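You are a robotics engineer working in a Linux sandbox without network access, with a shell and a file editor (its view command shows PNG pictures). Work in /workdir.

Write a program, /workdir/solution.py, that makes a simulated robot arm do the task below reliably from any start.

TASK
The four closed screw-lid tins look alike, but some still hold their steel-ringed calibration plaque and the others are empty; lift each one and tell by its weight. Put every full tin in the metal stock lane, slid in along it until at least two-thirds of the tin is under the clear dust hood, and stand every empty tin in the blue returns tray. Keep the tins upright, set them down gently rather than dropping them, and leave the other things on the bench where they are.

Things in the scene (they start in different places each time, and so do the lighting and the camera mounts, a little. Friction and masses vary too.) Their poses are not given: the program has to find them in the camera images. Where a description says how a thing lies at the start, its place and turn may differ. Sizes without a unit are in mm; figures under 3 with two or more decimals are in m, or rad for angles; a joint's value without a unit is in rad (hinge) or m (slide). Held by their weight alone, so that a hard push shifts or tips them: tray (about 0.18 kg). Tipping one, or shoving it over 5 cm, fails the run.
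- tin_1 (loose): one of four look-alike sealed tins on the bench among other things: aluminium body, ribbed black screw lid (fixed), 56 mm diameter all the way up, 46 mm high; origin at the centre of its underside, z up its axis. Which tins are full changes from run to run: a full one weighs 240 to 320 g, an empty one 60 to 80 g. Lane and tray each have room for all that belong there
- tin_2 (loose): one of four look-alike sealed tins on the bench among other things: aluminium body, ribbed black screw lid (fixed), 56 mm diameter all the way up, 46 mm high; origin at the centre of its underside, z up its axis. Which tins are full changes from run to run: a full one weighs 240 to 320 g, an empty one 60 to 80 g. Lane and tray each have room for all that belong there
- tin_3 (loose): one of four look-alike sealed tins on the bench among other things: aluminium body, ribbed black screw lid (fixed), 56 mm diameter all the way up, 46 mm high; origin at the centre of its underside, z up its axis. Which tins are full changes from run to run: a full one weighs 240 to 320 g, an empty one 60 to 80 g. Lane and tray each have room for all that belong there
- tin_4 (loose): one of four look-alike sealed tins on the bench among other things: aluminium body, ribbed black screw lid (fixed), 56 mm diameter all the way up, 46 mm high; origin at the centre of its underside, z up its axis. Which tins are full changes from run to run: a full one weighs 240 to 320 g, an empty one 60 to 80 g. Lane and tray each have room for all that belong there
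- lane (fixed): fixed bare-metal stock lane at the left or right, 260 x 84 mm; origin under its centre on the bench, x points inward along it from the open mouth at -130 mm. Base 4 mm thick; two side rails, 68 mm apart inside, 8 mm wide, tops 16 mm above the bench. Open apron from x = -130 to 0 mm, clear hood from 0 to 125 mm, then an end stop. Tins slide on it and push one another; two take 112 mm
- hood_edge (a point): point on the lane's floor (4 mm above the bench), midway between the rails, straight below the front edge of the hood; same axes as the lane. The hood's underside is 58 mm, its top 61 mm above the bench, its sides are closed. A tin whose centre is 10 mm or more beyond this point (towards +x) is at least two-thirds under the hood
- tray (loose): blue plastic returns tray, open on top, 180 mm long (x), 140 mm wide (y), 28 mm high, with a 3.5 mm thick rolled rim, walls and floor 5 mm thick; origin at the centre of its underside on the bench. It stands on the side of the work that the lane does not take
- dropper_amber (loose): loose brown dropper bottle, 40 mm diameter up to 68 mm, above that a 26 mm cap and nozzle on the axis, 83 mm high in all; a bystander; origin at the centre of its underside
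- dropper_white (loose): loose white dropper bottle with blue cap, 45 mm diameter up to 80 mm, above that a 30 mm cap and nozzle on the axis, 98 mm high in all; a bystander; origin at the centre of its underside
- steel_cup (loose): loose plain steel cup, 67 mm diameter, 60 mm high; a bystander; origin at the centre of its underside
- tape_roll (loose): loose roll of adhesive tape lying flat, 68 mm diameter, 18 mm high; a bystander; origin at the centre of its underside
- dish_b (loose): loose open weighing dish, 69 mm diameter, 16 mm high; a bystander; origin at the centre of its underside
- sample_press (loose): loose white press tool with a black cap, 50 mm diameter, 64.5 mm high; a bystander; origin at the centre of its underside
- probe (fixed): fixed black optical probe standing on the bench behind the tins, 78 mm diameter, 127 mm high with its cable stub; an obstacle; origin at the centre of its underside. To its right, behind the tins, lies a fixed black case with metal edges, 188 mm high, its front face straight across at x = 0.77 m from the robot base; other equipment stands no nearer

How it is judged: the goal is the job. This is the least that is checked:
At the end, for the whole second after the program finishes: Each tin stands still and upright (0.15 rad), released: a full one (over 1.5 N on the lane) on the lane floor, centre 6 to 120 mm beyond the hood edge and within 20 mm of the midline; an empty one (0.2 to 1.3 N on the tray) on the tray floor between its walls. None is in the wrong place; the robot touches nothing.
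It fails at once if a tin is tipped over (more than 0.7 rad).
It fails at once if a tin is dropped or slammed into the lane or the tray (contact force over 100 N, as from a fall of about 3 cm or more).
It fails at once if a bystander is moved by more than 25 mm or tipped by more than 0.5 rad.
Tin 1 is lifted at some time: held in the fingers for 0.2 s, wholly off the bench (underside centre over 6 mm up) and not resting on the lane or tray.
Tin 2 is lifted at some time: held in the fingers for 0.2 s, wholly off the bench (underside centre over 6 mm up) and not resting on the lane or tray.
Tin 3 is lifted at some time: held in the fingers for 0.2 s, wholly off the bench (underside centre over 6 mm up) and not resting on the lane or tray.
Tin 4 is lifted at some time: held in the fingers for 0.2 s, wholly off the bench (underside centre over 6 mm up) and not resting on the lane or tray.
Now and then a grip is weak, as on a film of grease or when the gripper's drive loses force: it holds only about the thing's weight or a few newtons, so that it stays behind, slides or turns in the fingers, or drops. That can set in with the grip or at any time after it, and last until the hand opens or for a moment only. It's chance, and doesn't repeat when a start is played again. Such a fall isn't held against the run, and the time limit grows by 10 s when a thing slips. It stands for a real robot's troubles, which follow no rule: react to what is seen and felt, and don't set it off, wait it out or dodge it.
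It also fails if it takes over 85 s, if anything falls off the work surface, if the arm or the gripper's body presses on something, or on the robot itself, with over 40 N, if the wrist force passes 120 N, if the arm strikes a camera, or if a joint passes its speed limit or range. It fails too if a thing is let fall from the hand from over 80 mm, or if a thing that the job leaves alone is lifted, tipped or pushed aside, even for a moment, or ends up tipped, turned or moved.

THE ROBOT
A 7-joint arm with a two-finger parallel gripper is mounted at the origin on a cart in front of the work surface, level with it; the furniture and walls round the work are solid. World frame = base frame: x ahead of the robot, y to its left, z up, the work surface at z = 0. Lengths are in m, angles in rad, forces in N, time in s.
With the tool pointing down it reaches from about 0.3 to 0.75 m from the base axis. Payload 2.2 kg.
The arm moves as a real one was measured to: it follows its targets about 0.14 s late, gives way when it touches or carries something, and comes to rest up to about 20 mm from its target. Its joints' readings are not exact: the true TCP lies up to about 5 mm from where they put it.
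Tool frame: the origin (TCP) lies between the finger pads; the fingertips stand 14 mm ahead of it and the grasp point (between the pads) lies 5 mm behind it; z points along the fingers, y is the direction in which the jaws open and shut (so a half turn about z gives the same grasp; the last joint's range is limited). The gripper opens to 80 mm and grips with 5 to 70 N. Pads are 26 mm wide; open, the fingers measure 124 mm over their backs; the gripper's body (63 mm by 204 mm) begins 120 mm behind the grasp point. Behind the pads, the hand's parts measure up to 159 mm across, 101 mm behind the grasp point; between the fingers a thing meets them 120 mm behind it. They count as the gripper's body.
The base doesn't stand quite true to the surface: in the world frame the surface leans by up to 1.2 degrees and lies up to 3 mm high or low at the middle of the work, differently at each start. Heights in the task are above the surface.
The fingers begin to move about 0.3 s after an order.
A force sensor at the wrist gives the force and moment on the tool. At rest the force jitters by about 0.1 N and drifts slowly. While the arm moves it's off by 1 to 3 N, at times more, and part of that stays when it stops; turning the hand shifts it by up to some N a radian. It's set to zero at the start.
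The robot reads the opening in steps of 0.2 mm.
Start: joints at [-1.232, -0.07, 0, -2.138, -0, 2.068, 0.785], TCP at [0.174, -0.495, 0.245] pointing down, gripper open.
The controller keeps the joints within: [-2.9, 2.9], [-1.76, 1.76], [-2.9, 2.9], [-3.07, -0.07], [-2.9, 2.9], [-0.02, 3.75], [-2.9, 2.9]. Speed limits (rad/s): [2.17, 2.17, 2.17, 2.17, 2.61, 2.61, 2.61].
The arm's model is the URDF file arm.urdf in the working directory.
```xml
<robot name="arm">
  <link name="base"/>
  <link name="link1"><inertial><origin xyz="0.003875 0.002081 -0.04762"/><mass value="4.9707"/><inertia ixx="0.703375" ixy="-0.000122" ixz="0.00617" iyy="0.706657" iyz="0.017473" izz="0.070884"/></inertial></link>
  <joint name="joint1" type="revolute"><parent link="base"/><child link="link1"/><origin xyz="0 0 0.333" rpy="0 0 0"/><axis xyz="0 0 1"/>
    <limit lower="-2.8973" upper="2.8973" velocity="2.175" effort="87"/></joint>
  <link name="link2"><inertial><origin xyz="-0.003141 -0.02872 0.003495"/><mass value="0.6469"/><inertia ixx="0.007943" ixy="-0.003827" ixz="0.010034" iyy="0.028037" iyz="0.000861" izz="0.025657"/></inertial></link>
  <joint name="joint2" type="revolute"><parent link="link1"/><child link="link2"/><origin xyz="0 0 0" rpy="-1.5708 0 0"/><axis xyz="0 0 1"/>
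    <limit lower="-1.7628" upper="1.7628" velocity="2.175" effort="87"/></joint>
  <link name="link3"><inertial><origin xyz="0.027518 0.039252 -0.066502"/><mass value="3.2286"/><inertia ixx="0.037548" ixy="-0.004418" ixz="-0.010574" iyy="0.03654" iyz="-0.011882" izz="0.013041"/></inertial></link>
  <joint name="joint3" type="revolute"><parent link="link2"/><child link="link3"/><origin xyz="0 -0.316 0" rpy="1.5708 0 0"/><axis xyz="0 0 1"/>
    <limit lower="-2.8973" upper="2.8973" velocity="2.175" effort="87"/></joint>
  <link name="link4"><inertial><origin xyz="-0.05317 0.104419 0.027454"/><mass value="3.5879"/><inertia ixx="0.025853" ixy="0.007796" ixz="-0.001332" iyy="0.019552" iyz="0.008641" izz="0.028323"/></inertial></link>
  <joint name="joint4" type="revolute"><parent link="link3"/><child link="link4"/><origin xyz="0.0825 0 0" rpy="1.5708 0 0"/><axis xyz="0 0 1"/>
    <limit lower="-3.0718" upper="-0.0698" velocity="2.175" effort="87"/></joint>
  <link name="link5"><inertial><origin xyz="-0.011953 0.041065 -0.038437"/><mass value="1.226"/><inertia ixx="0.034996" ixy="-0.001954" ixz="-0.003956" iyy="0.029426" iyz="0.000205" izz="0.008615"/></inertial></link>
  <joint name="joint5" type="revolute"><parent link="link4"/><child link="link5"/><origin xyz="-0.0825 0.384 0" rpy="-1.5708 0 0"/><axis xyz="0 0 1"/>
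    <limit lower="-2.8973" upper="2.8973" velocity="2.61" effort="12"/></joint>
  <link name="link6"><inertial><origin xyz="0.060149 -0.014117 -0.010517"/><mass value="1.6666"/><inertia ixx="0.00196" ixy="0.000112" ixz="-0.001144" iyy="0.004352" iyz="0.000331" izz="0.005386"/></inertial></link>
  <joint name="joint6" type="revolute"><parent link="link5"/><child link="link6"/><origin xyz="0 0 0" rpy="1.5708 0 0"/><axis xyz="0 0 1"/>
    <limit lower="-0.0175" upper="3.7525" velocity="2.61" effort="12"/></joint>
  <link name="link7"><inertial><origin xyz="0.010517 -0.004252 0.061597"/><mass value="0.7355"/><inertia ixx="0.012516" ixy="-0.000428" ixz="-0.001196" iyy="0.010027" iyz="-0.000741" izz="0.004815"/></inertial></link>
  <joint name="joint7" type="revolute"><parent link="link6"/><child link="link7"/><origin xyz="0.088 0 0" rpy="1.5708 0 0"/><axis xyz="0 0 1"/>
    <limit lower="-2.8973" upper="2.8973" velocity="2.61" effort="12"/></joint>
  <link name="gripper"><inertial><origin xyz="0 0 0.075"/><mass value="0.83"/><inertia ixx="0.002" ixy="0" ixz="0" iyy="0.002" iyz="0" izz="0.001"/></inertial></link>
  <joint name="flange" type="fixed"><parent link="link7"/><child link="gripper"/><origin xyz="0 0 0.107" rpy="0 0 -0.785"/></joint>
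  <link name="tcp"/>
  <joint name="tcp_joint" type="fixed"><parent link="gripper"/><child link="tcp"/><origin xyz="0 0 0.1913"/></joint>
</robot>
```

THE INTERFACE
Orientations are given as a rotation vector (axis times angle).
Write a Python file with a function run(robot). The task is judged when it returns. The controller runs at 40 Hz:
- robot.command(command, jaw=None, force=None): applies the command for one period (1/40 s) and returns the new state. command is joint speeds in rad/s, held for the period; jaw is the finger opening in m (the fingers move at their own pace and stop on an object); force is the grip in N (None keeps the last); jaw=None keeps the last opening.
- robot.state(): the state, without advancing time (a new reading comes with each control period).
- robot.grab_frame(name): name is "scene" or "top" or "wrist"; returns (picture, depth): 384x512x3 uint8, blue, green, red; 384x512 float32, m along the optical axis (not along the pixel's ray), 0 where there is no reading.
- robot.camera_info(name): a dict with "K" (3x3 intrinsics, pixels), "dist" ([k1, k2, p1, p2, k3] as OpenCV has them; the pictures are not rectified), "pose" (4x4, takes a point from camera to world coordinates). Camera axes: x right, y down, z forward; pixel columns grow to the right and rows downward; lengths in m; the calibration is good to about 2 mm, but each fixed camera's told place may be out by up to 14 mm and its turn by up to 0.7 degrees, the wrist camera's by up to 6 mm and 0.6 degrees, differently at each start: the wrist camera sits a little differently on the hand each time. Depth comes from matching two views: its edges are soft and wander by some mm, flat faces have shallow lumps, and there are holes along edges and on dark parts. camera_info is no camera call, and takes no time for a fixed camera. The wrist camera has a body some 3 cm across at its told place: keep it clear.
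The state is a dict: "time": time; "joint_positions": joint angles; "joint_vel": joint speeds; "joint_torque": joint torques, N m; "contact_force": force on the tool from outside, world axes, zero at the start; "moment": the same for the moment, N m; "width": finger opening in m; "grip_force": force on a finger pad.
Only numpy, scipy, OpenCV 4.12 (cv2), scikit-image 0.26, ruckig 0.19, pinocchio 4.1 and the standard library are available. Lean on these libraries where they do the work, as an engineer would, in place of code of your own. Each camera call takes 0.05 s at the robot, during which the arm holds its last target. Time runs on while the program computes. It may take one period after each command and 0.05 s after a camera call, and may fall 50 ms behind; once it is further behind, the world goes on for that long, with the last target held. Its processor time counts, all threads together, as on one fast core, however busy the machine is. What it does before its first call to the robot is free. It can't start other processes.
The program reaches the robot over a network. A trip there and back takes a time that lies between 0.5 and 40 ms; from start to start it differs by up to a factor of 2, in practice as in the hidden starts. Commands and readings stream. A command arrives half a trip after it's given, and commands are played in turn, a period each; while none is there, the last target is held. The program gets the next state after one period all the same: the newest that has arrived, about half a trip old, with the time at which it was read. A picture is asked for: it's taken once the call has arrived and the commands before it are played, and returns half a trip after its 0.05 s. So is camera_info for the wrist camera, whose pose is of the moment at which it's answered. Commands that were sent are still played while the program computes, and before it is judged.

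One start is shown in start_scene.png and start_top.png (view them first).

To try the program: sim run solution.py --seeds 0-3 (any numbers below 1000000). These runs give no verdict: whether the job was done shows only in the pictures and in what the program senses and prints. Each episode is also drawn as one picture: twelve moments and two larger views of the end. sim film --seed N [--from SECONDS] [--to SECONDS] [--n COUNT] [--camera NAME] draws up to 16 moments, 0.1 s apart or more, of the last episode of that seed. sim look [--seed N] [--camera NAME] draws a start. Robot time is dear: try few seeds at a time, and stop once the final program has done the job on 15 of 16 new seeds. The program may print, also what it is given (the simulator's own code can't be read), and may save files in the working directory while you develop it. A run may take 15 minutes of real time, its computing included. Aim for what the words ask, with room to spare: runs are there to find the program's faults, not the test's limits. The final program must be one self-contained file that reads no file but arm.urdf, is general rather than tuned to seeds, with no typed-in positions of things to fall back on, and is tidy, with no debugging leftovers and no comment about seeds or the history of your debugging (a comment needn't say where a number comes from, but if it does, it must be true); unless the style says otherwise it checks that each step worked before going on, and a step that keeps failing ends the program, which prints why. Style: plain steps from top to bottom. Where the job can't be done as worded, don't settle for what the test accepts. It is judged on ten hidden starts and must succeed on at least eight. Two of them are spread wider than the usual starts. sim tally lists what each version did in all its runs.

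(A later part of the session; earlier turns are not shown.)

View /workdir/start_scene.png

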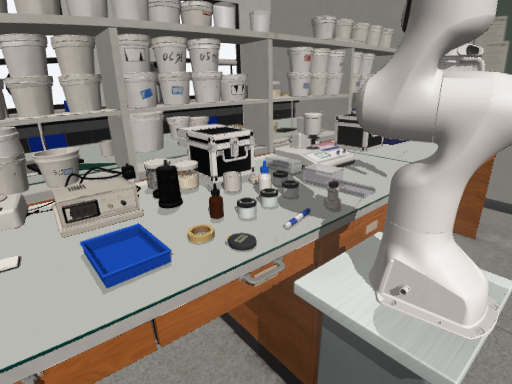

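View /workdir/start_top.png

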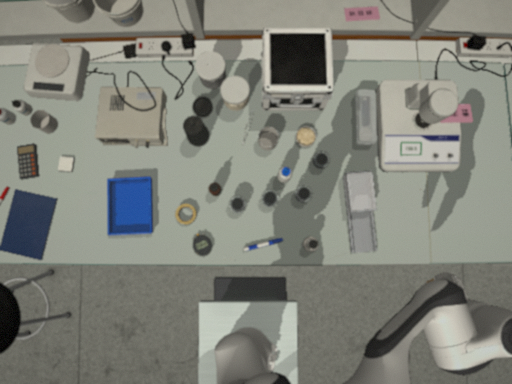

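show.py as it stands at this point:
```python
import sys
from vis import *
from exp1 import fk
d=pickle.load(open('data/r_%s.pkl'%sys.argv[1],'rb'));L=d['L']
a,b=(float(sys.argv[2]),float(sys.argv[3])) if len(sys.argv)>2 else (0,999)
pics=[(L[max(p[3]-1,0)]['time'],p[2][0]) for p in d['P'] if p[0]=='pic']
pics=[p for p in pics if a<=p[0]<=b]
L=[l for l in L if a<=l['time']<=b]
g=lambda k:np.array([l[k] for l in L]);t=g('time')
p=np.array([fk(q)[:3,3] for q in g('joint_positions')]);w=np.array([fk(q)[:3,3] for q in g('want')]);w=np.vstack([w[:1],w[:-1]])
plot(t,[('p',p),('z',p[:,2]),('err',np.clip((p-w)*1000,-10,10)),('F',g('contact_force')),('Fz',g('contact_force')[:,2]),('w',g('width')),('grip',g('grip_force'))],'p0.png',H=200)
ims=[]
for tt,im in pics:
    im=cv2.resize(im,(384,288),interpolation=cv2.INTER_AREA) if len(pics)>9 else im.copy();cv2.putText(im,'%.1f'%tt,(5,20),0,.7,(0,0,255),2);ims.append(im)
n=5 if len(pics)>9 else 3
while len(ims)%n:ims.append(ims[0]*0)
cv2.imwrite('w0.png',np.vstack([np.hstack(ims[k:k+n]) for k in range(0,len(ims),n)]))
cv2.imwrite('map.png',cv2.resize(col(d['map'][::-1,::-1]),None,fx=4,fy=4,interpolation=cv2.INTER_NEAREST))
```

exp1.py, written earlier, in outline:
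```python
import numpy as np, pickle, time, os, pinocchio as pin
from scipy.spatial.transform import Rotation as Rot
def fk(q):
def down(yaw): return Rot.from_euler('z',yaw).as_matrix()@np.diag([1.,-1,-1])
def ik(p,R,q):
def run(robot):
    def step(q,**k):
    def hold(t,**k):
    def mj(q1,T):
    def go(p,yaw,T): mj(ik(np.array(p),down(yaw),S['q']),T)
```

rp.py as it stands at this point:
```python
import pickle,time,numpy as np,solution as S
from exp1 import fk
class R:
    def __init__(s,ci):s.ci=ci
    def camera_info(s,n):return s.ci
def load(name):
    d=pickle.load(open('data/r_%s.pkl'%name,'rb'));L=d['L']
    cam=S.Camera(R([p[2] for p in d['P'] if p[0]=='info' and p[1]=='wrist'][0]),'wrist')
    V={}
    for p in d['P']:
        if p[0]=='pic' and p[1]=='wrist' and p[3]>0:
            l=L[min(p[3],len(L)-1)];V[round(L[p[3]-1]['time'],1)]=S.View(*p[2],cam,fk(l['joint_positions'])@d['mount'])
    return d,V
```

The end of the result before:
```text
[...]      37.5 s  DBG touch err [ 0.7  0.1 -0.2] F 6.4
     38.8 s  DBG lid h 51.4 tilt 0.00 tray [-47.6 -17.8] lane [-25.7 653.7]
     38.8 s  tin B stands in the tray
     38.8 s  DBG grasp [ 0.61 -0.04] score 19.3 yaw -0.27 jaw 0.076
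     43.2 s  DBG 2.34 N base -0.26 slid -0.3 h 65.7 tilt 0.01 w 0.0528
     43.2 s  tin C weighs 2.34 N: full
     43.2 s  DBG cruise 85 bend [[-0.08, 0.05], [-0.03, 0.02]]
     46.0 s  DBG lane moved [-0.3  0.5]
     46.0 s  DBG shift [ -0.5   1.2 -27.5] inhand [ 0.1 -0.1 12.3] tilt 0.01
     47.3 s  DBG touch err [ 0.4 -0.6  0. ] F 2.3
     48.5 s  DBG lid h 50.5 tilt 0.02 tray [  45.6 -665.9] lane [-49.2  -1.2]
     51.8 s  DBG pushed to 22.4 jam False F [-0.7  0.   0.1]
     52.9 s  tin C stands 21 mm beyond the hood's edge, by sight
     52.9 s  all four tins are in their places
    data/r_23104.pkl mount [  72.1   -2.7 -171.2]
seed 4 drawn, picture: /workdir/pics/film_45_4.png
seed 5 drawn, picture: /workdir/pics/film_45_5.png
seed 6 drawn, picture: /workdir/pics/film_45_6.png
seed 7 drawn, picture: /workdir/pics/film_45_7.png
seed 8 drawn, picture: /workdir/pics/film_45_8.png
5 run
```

```bash
cd /workdir; sim tally; python3 show.py 88448 38 52; cat > t6.py <<'E'
import pickle,glob,numpy as np
from exp1 import fk
for f in sorted(glob.glob('data/r_*')):
    L=pickle.load(open(f,'rb'))['L'];g=lambda k:np.array([l[k] for l in L])
    t,w,gf,j=g('time'),g('width'),g('grip_force'),g('jaw').astype(float)
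    st=np.where((j[1:]==0)&(j[:-1]>0))[0];o=[]
    for a in st:
        b=a+1+np.argmax(j[a+1:]>0);m=np.arange(a+30,b);bad=m[gf[m]<40]
        o.append('%.1f'%(t[b]-t[a])+(' WEAK@%.1f(+%.1f) n=%d min%.1f'%(t[bad[0]],t[bad[0]]-t[a],len(bad),gf[bad].min()) if len(bad) else ''))
    print(f,o)
E
python3 t6.py
```

View /workdir/pics/film_45_7.png

View /workdir/p0.png

```text
version 1, cap.py: 2 runs, on seeds 0-1; peak wrist force 0 N, highest fall 0 mm, largest shift of a thing to be left alone 0 mm
version 2, exp1.py: 2 runs, on seeds 0-1; peak wrist force 3 N, highest fall 0 mm, largest shift of a thing to be left alone 0 mm
version 3, dev.py: 1 runs, on seeds 0; peak wrist force 10 N, highest fall 2 mm, largest shift of a thing to be left alone 453 mm
version 4, cap.py: 30 runs, on seeds 2-31; peak wrist force 0 N, highest fall 0 mm, largest shift of a thing to be left alone 0 mm
version 5, dev.py: 4 runs, on seeds 1-4; peak wrist force 6 N, highest fall 2 mm, largest shift of a thing to be left alone 618 mm
version 6, dev.py: 6 runs, on seeds 1,4-8; peak wrist force 6 N, highest fall 2 mm, largest shift of a thing to be left alone 610 mm
The program as it stands hasn't run.
data/r_02496.pkl ['6.5', '6.1', '6.0 WEAK@42.7(+5.4) n=5 min4.7', '6.6']
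data/r_23104.pkl ['5.4', '6.4', '6.6', '5.9']
data/r_27488.pkl ['6.4', '6.5', '6.7', '5.5']
data/r_31072.pkl ['6.3', '6.6', '6.2', '6.0']
data/r_35712.pkl ['6.2', '3.5 WEAK@24.8(+0.8) n=106 min2.9', '6.3', '5.8', '5.6']
data/r_42880.pkl ['6.4', '6.8', '5.7', '5.7']
data/r_46528.pkl ['5.8', '6.1', '5.0', '7.0']
data/r_54688.pkl ['5.7', '6.2', '6.5', '5.7']
data/r_88448.pkl ['5.5', '5.8', '5.7 WEAK@35.4(+3.4) n=5 min5.4', '6.9']
```

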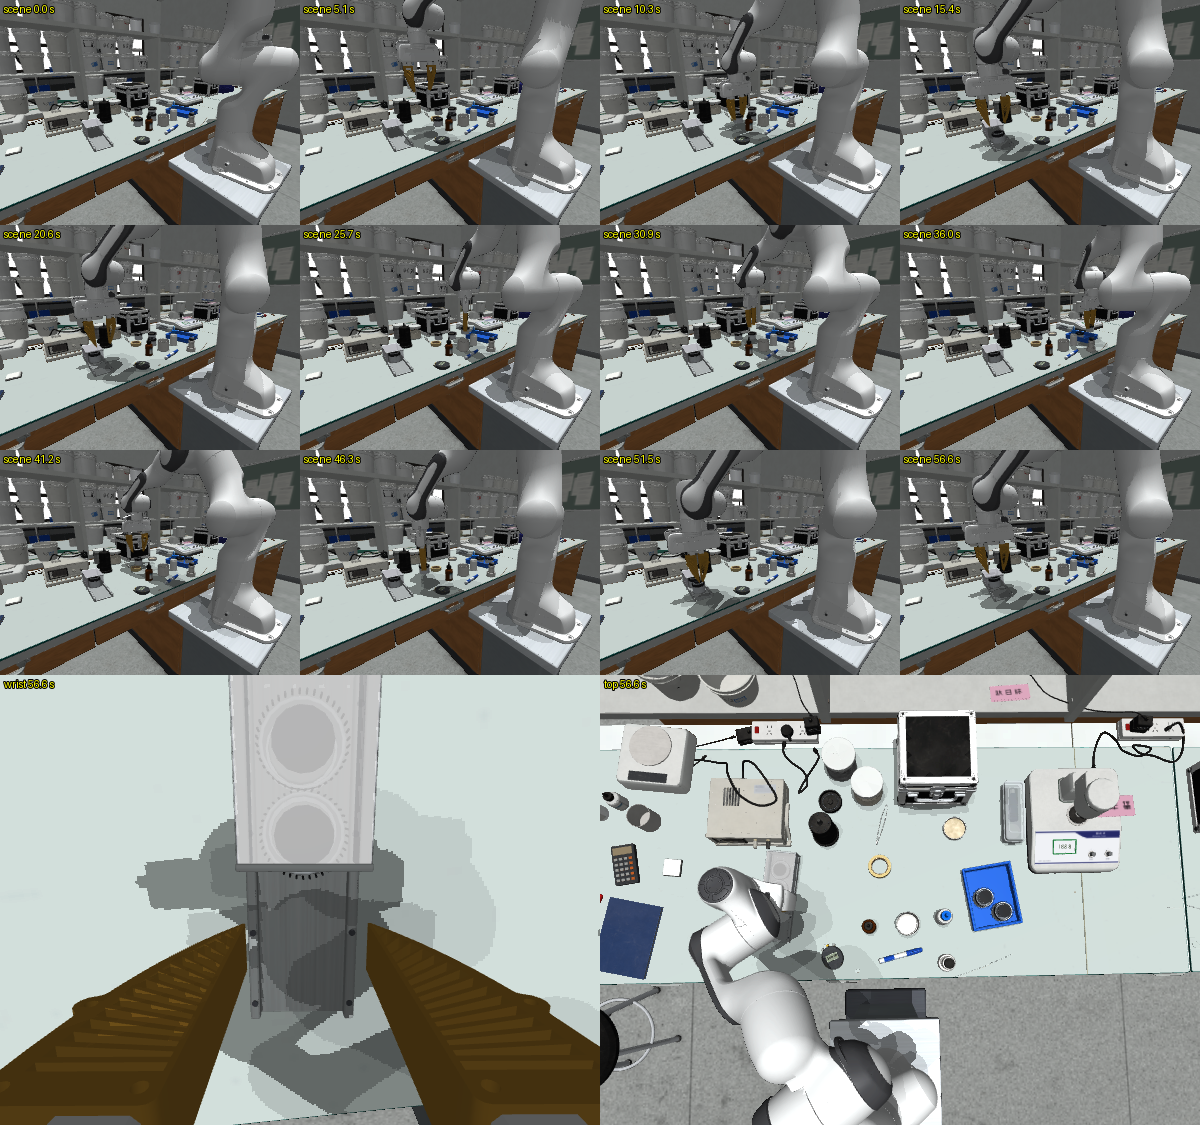

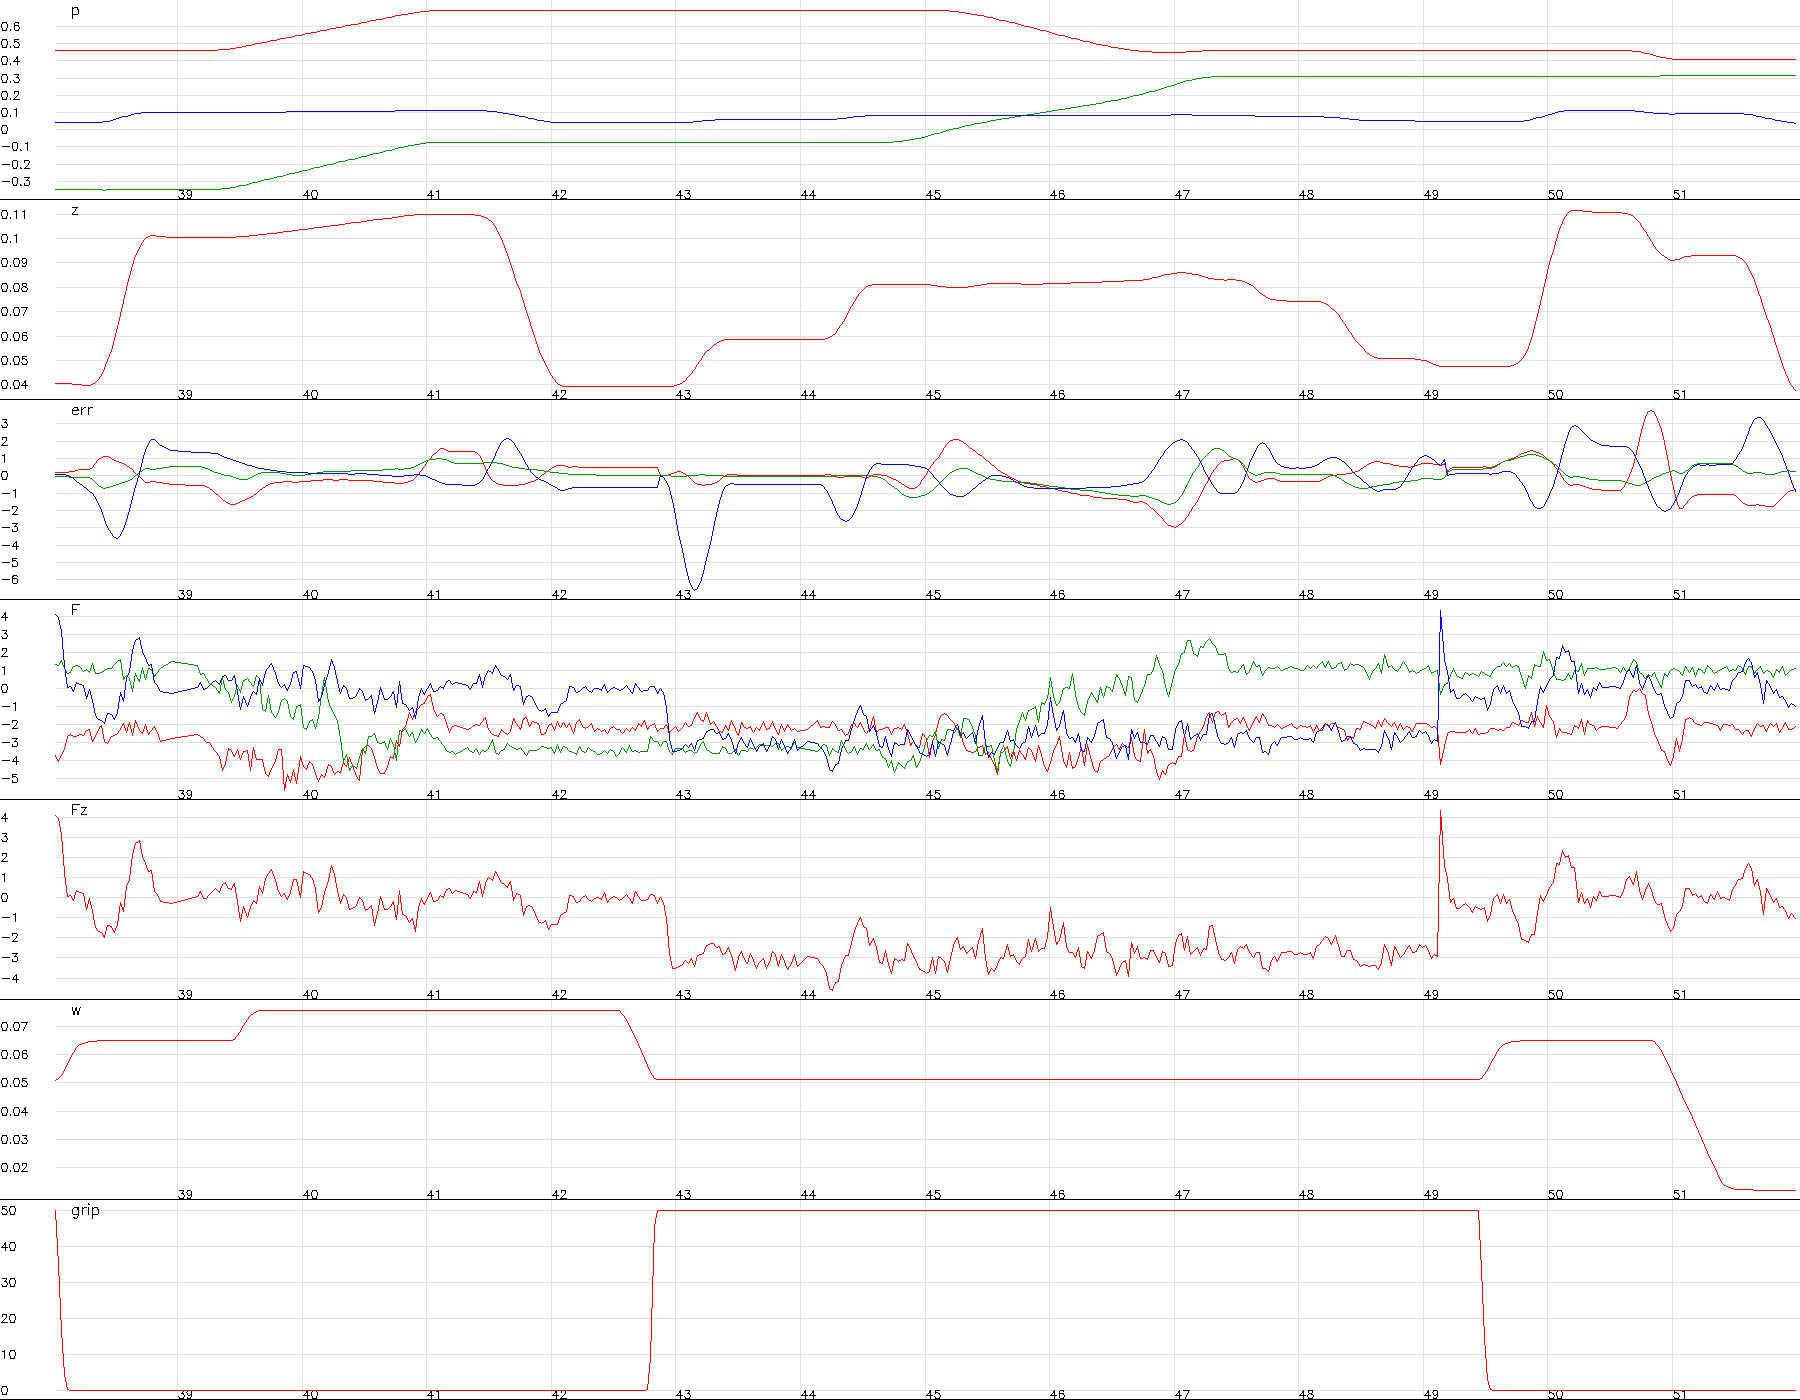

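```bash
cd /workdir; cat > t7.py <<'E'
from rp import *
import glob,cv2
np.set_printoptions(precision=3,suppress=True,linewidth=150)
A=[]
for f in sorted(glob.glob('data/r_*')):
    d,V=load(f[7:12])
    for t,v in V.items():
        on=v.valid&(abs(v.height)<.003)
        for l in S.find_lids(v):
            pl=[-l.normal[0]/l.normal[2],-l.normal[1]/l.normal[2],l.centre@l.normal/l.normal[2]]
            r=np.linalg.norm(v.hit(np.s_[:,:],pl)-l.centre,axis=1).reshape(384,512);m=r<.016
            A.append((np.percentile(v.value[m],95)/v.bench_value,np.percentile(v.value[m],95)/np.percentile(v.value[on],80),v.valid[m].mean(),l.tilt,np.median(v.value[m])))
print(len(A));print(np.percentile(A,[0,5,50,95,100],axis=0))
for f in sorted(glob.glob('tops/*')):
    fr,ci=pickle.load(open(f,'rb'));cam=S.Camera(R(ci),'top');v=S.View(*fr,cam,ci['pose'])
    t,l,d=S.find_tray(v,.025),S.find_lane(v,.009,.022),S.find_rough_lids(v)[:4]
    u=v.valid&(v.points[...,0]>.28)&(v.height>.025);P=np.column_stack([v.points[u][:,:2],v.height[u]])
    x,y=l.to_local(P).T;m=(x>-.11)&(x<-.02)&(abs(y)<.2)
    tr=S.enclose(v.hit_height(max(S.blobs((abs(v.hue.astype(int)-108)<12)&(v.saturation>130)&(abs(v.points[...,1])<.55),1200),key=np.sum),.027))[1]
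    hd=[S.enclose(v.hit_height(b,.061))[1] for b in S.hood_tops(v,.009)]
    print(f,'side room %.0f'%(1000*abs(y[m]).min() if m.any() else 999),'tray',(tr-S.TRAY_SIZE)*1000//1,'hood',sorted(round(1000*abs(h-S.HOOD_SIZE).max()) for h in hd))
E
python3 t7.py
```

```text
276
[[ 0.078  0.076  0.672  0.001  9.   ]
 [ 0.087  0.085  0.794  0.005 11.   ]
 [ 0.168  0.166  0.881  0.016 22.   ]
 [ 0.33   0.328  0.997  0.033 54.   ]
 [ 0.422  0.42   1.     0.073 87.   ]]
tops/02976.pkl side room 999 tray [2. 4.] hood [10, 84, 124]
tops/03936.pkl side room 999 tray [4. 5.] hood [4, 84, 126]
tops/07840.pkl side room 89 tray [5. 6.] hood [3, 78, 132]
tops/17728.pkl side room 70 tray [2. 3.] hood [5, 83, 129]
tops/21184.pkl side room 190 tray [1. 3.] hood [11, 82, 133]
tops/23104.pkl side room 999 tray [-1.  4.] hood [7, 81, 112]
tops/25824.pkl side room 137 tray [2. 5.] hood [4, 79, 129]
tops/27488.pkl side room 165 tray [1. 5.] hood [11, 84, 127]
tops/27872.pkl side room 87 tray [2. 2.] hood [6, 75, 126]
tops/29056.pkl side room 147 tray [0. 2.] hood [7, 84, 129]
tops/30080.pkl side room 999 tray [4. 6.] hood [12, 83, 122]
tops/30240.pkl side room 178 tray [3. 5.] hood [4, 81, 130]
tops/35712.pkl side room 999 tray [2. 4.] hood [7, 85, 127]
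tops/37184.pkl side room 151 tray [5. 4.] hood [6, 82, 128]
tops/42880.pkl side room 127 tray [2. 5.] hood [6, 87, 129]
tops/46528.pkl side room 84 tray [1. 2.] hood [8, 83, 123]
tops/48224.pkl side room 197 tray [2. 6.] hood [8, 82, 125]
tops/50368.pkl side room 999 tray [3. 6.] hood [6, 82, 133]
tops/54688.pkl side room 130 tray [1. 4.] hood [10, 87, 127]
tops/58752.pkl side room 70 tray [1. 4.] hood [5, 84, 126]
tops/59840.pkl side room 164 tray [3. 6.] hood [17, 85, 115]
tops/67072.pkl side room 93 tray [0. 4.] hood [8, 89, 126]
tops/74112.pkl side room 999 tray [2. 3.] hood [11, 81, 122]
tops/75552.pkl side room 999 tray [4. 9.] hood [2, 85, 122]
tops/78112.pkl side room 70 tray [3. 6.] hood [13, 73, 132]
tops/79744.pkl side room 999 tray [3. 3.] hood [10, 94, 118]
tops/85728.pkl side room 94 tray [4. 4.] hood [4, 90, 126]
tops/88448.pkl side room 999 tray [3. 6.] hood [3, 91, 124]
tops/91936.pkl side room 193 tray [6. 6.] hood [3, 84, 126]
tops/97856.pkl side room 94 tray [1. 2.] hood [10, 85, 130]
```

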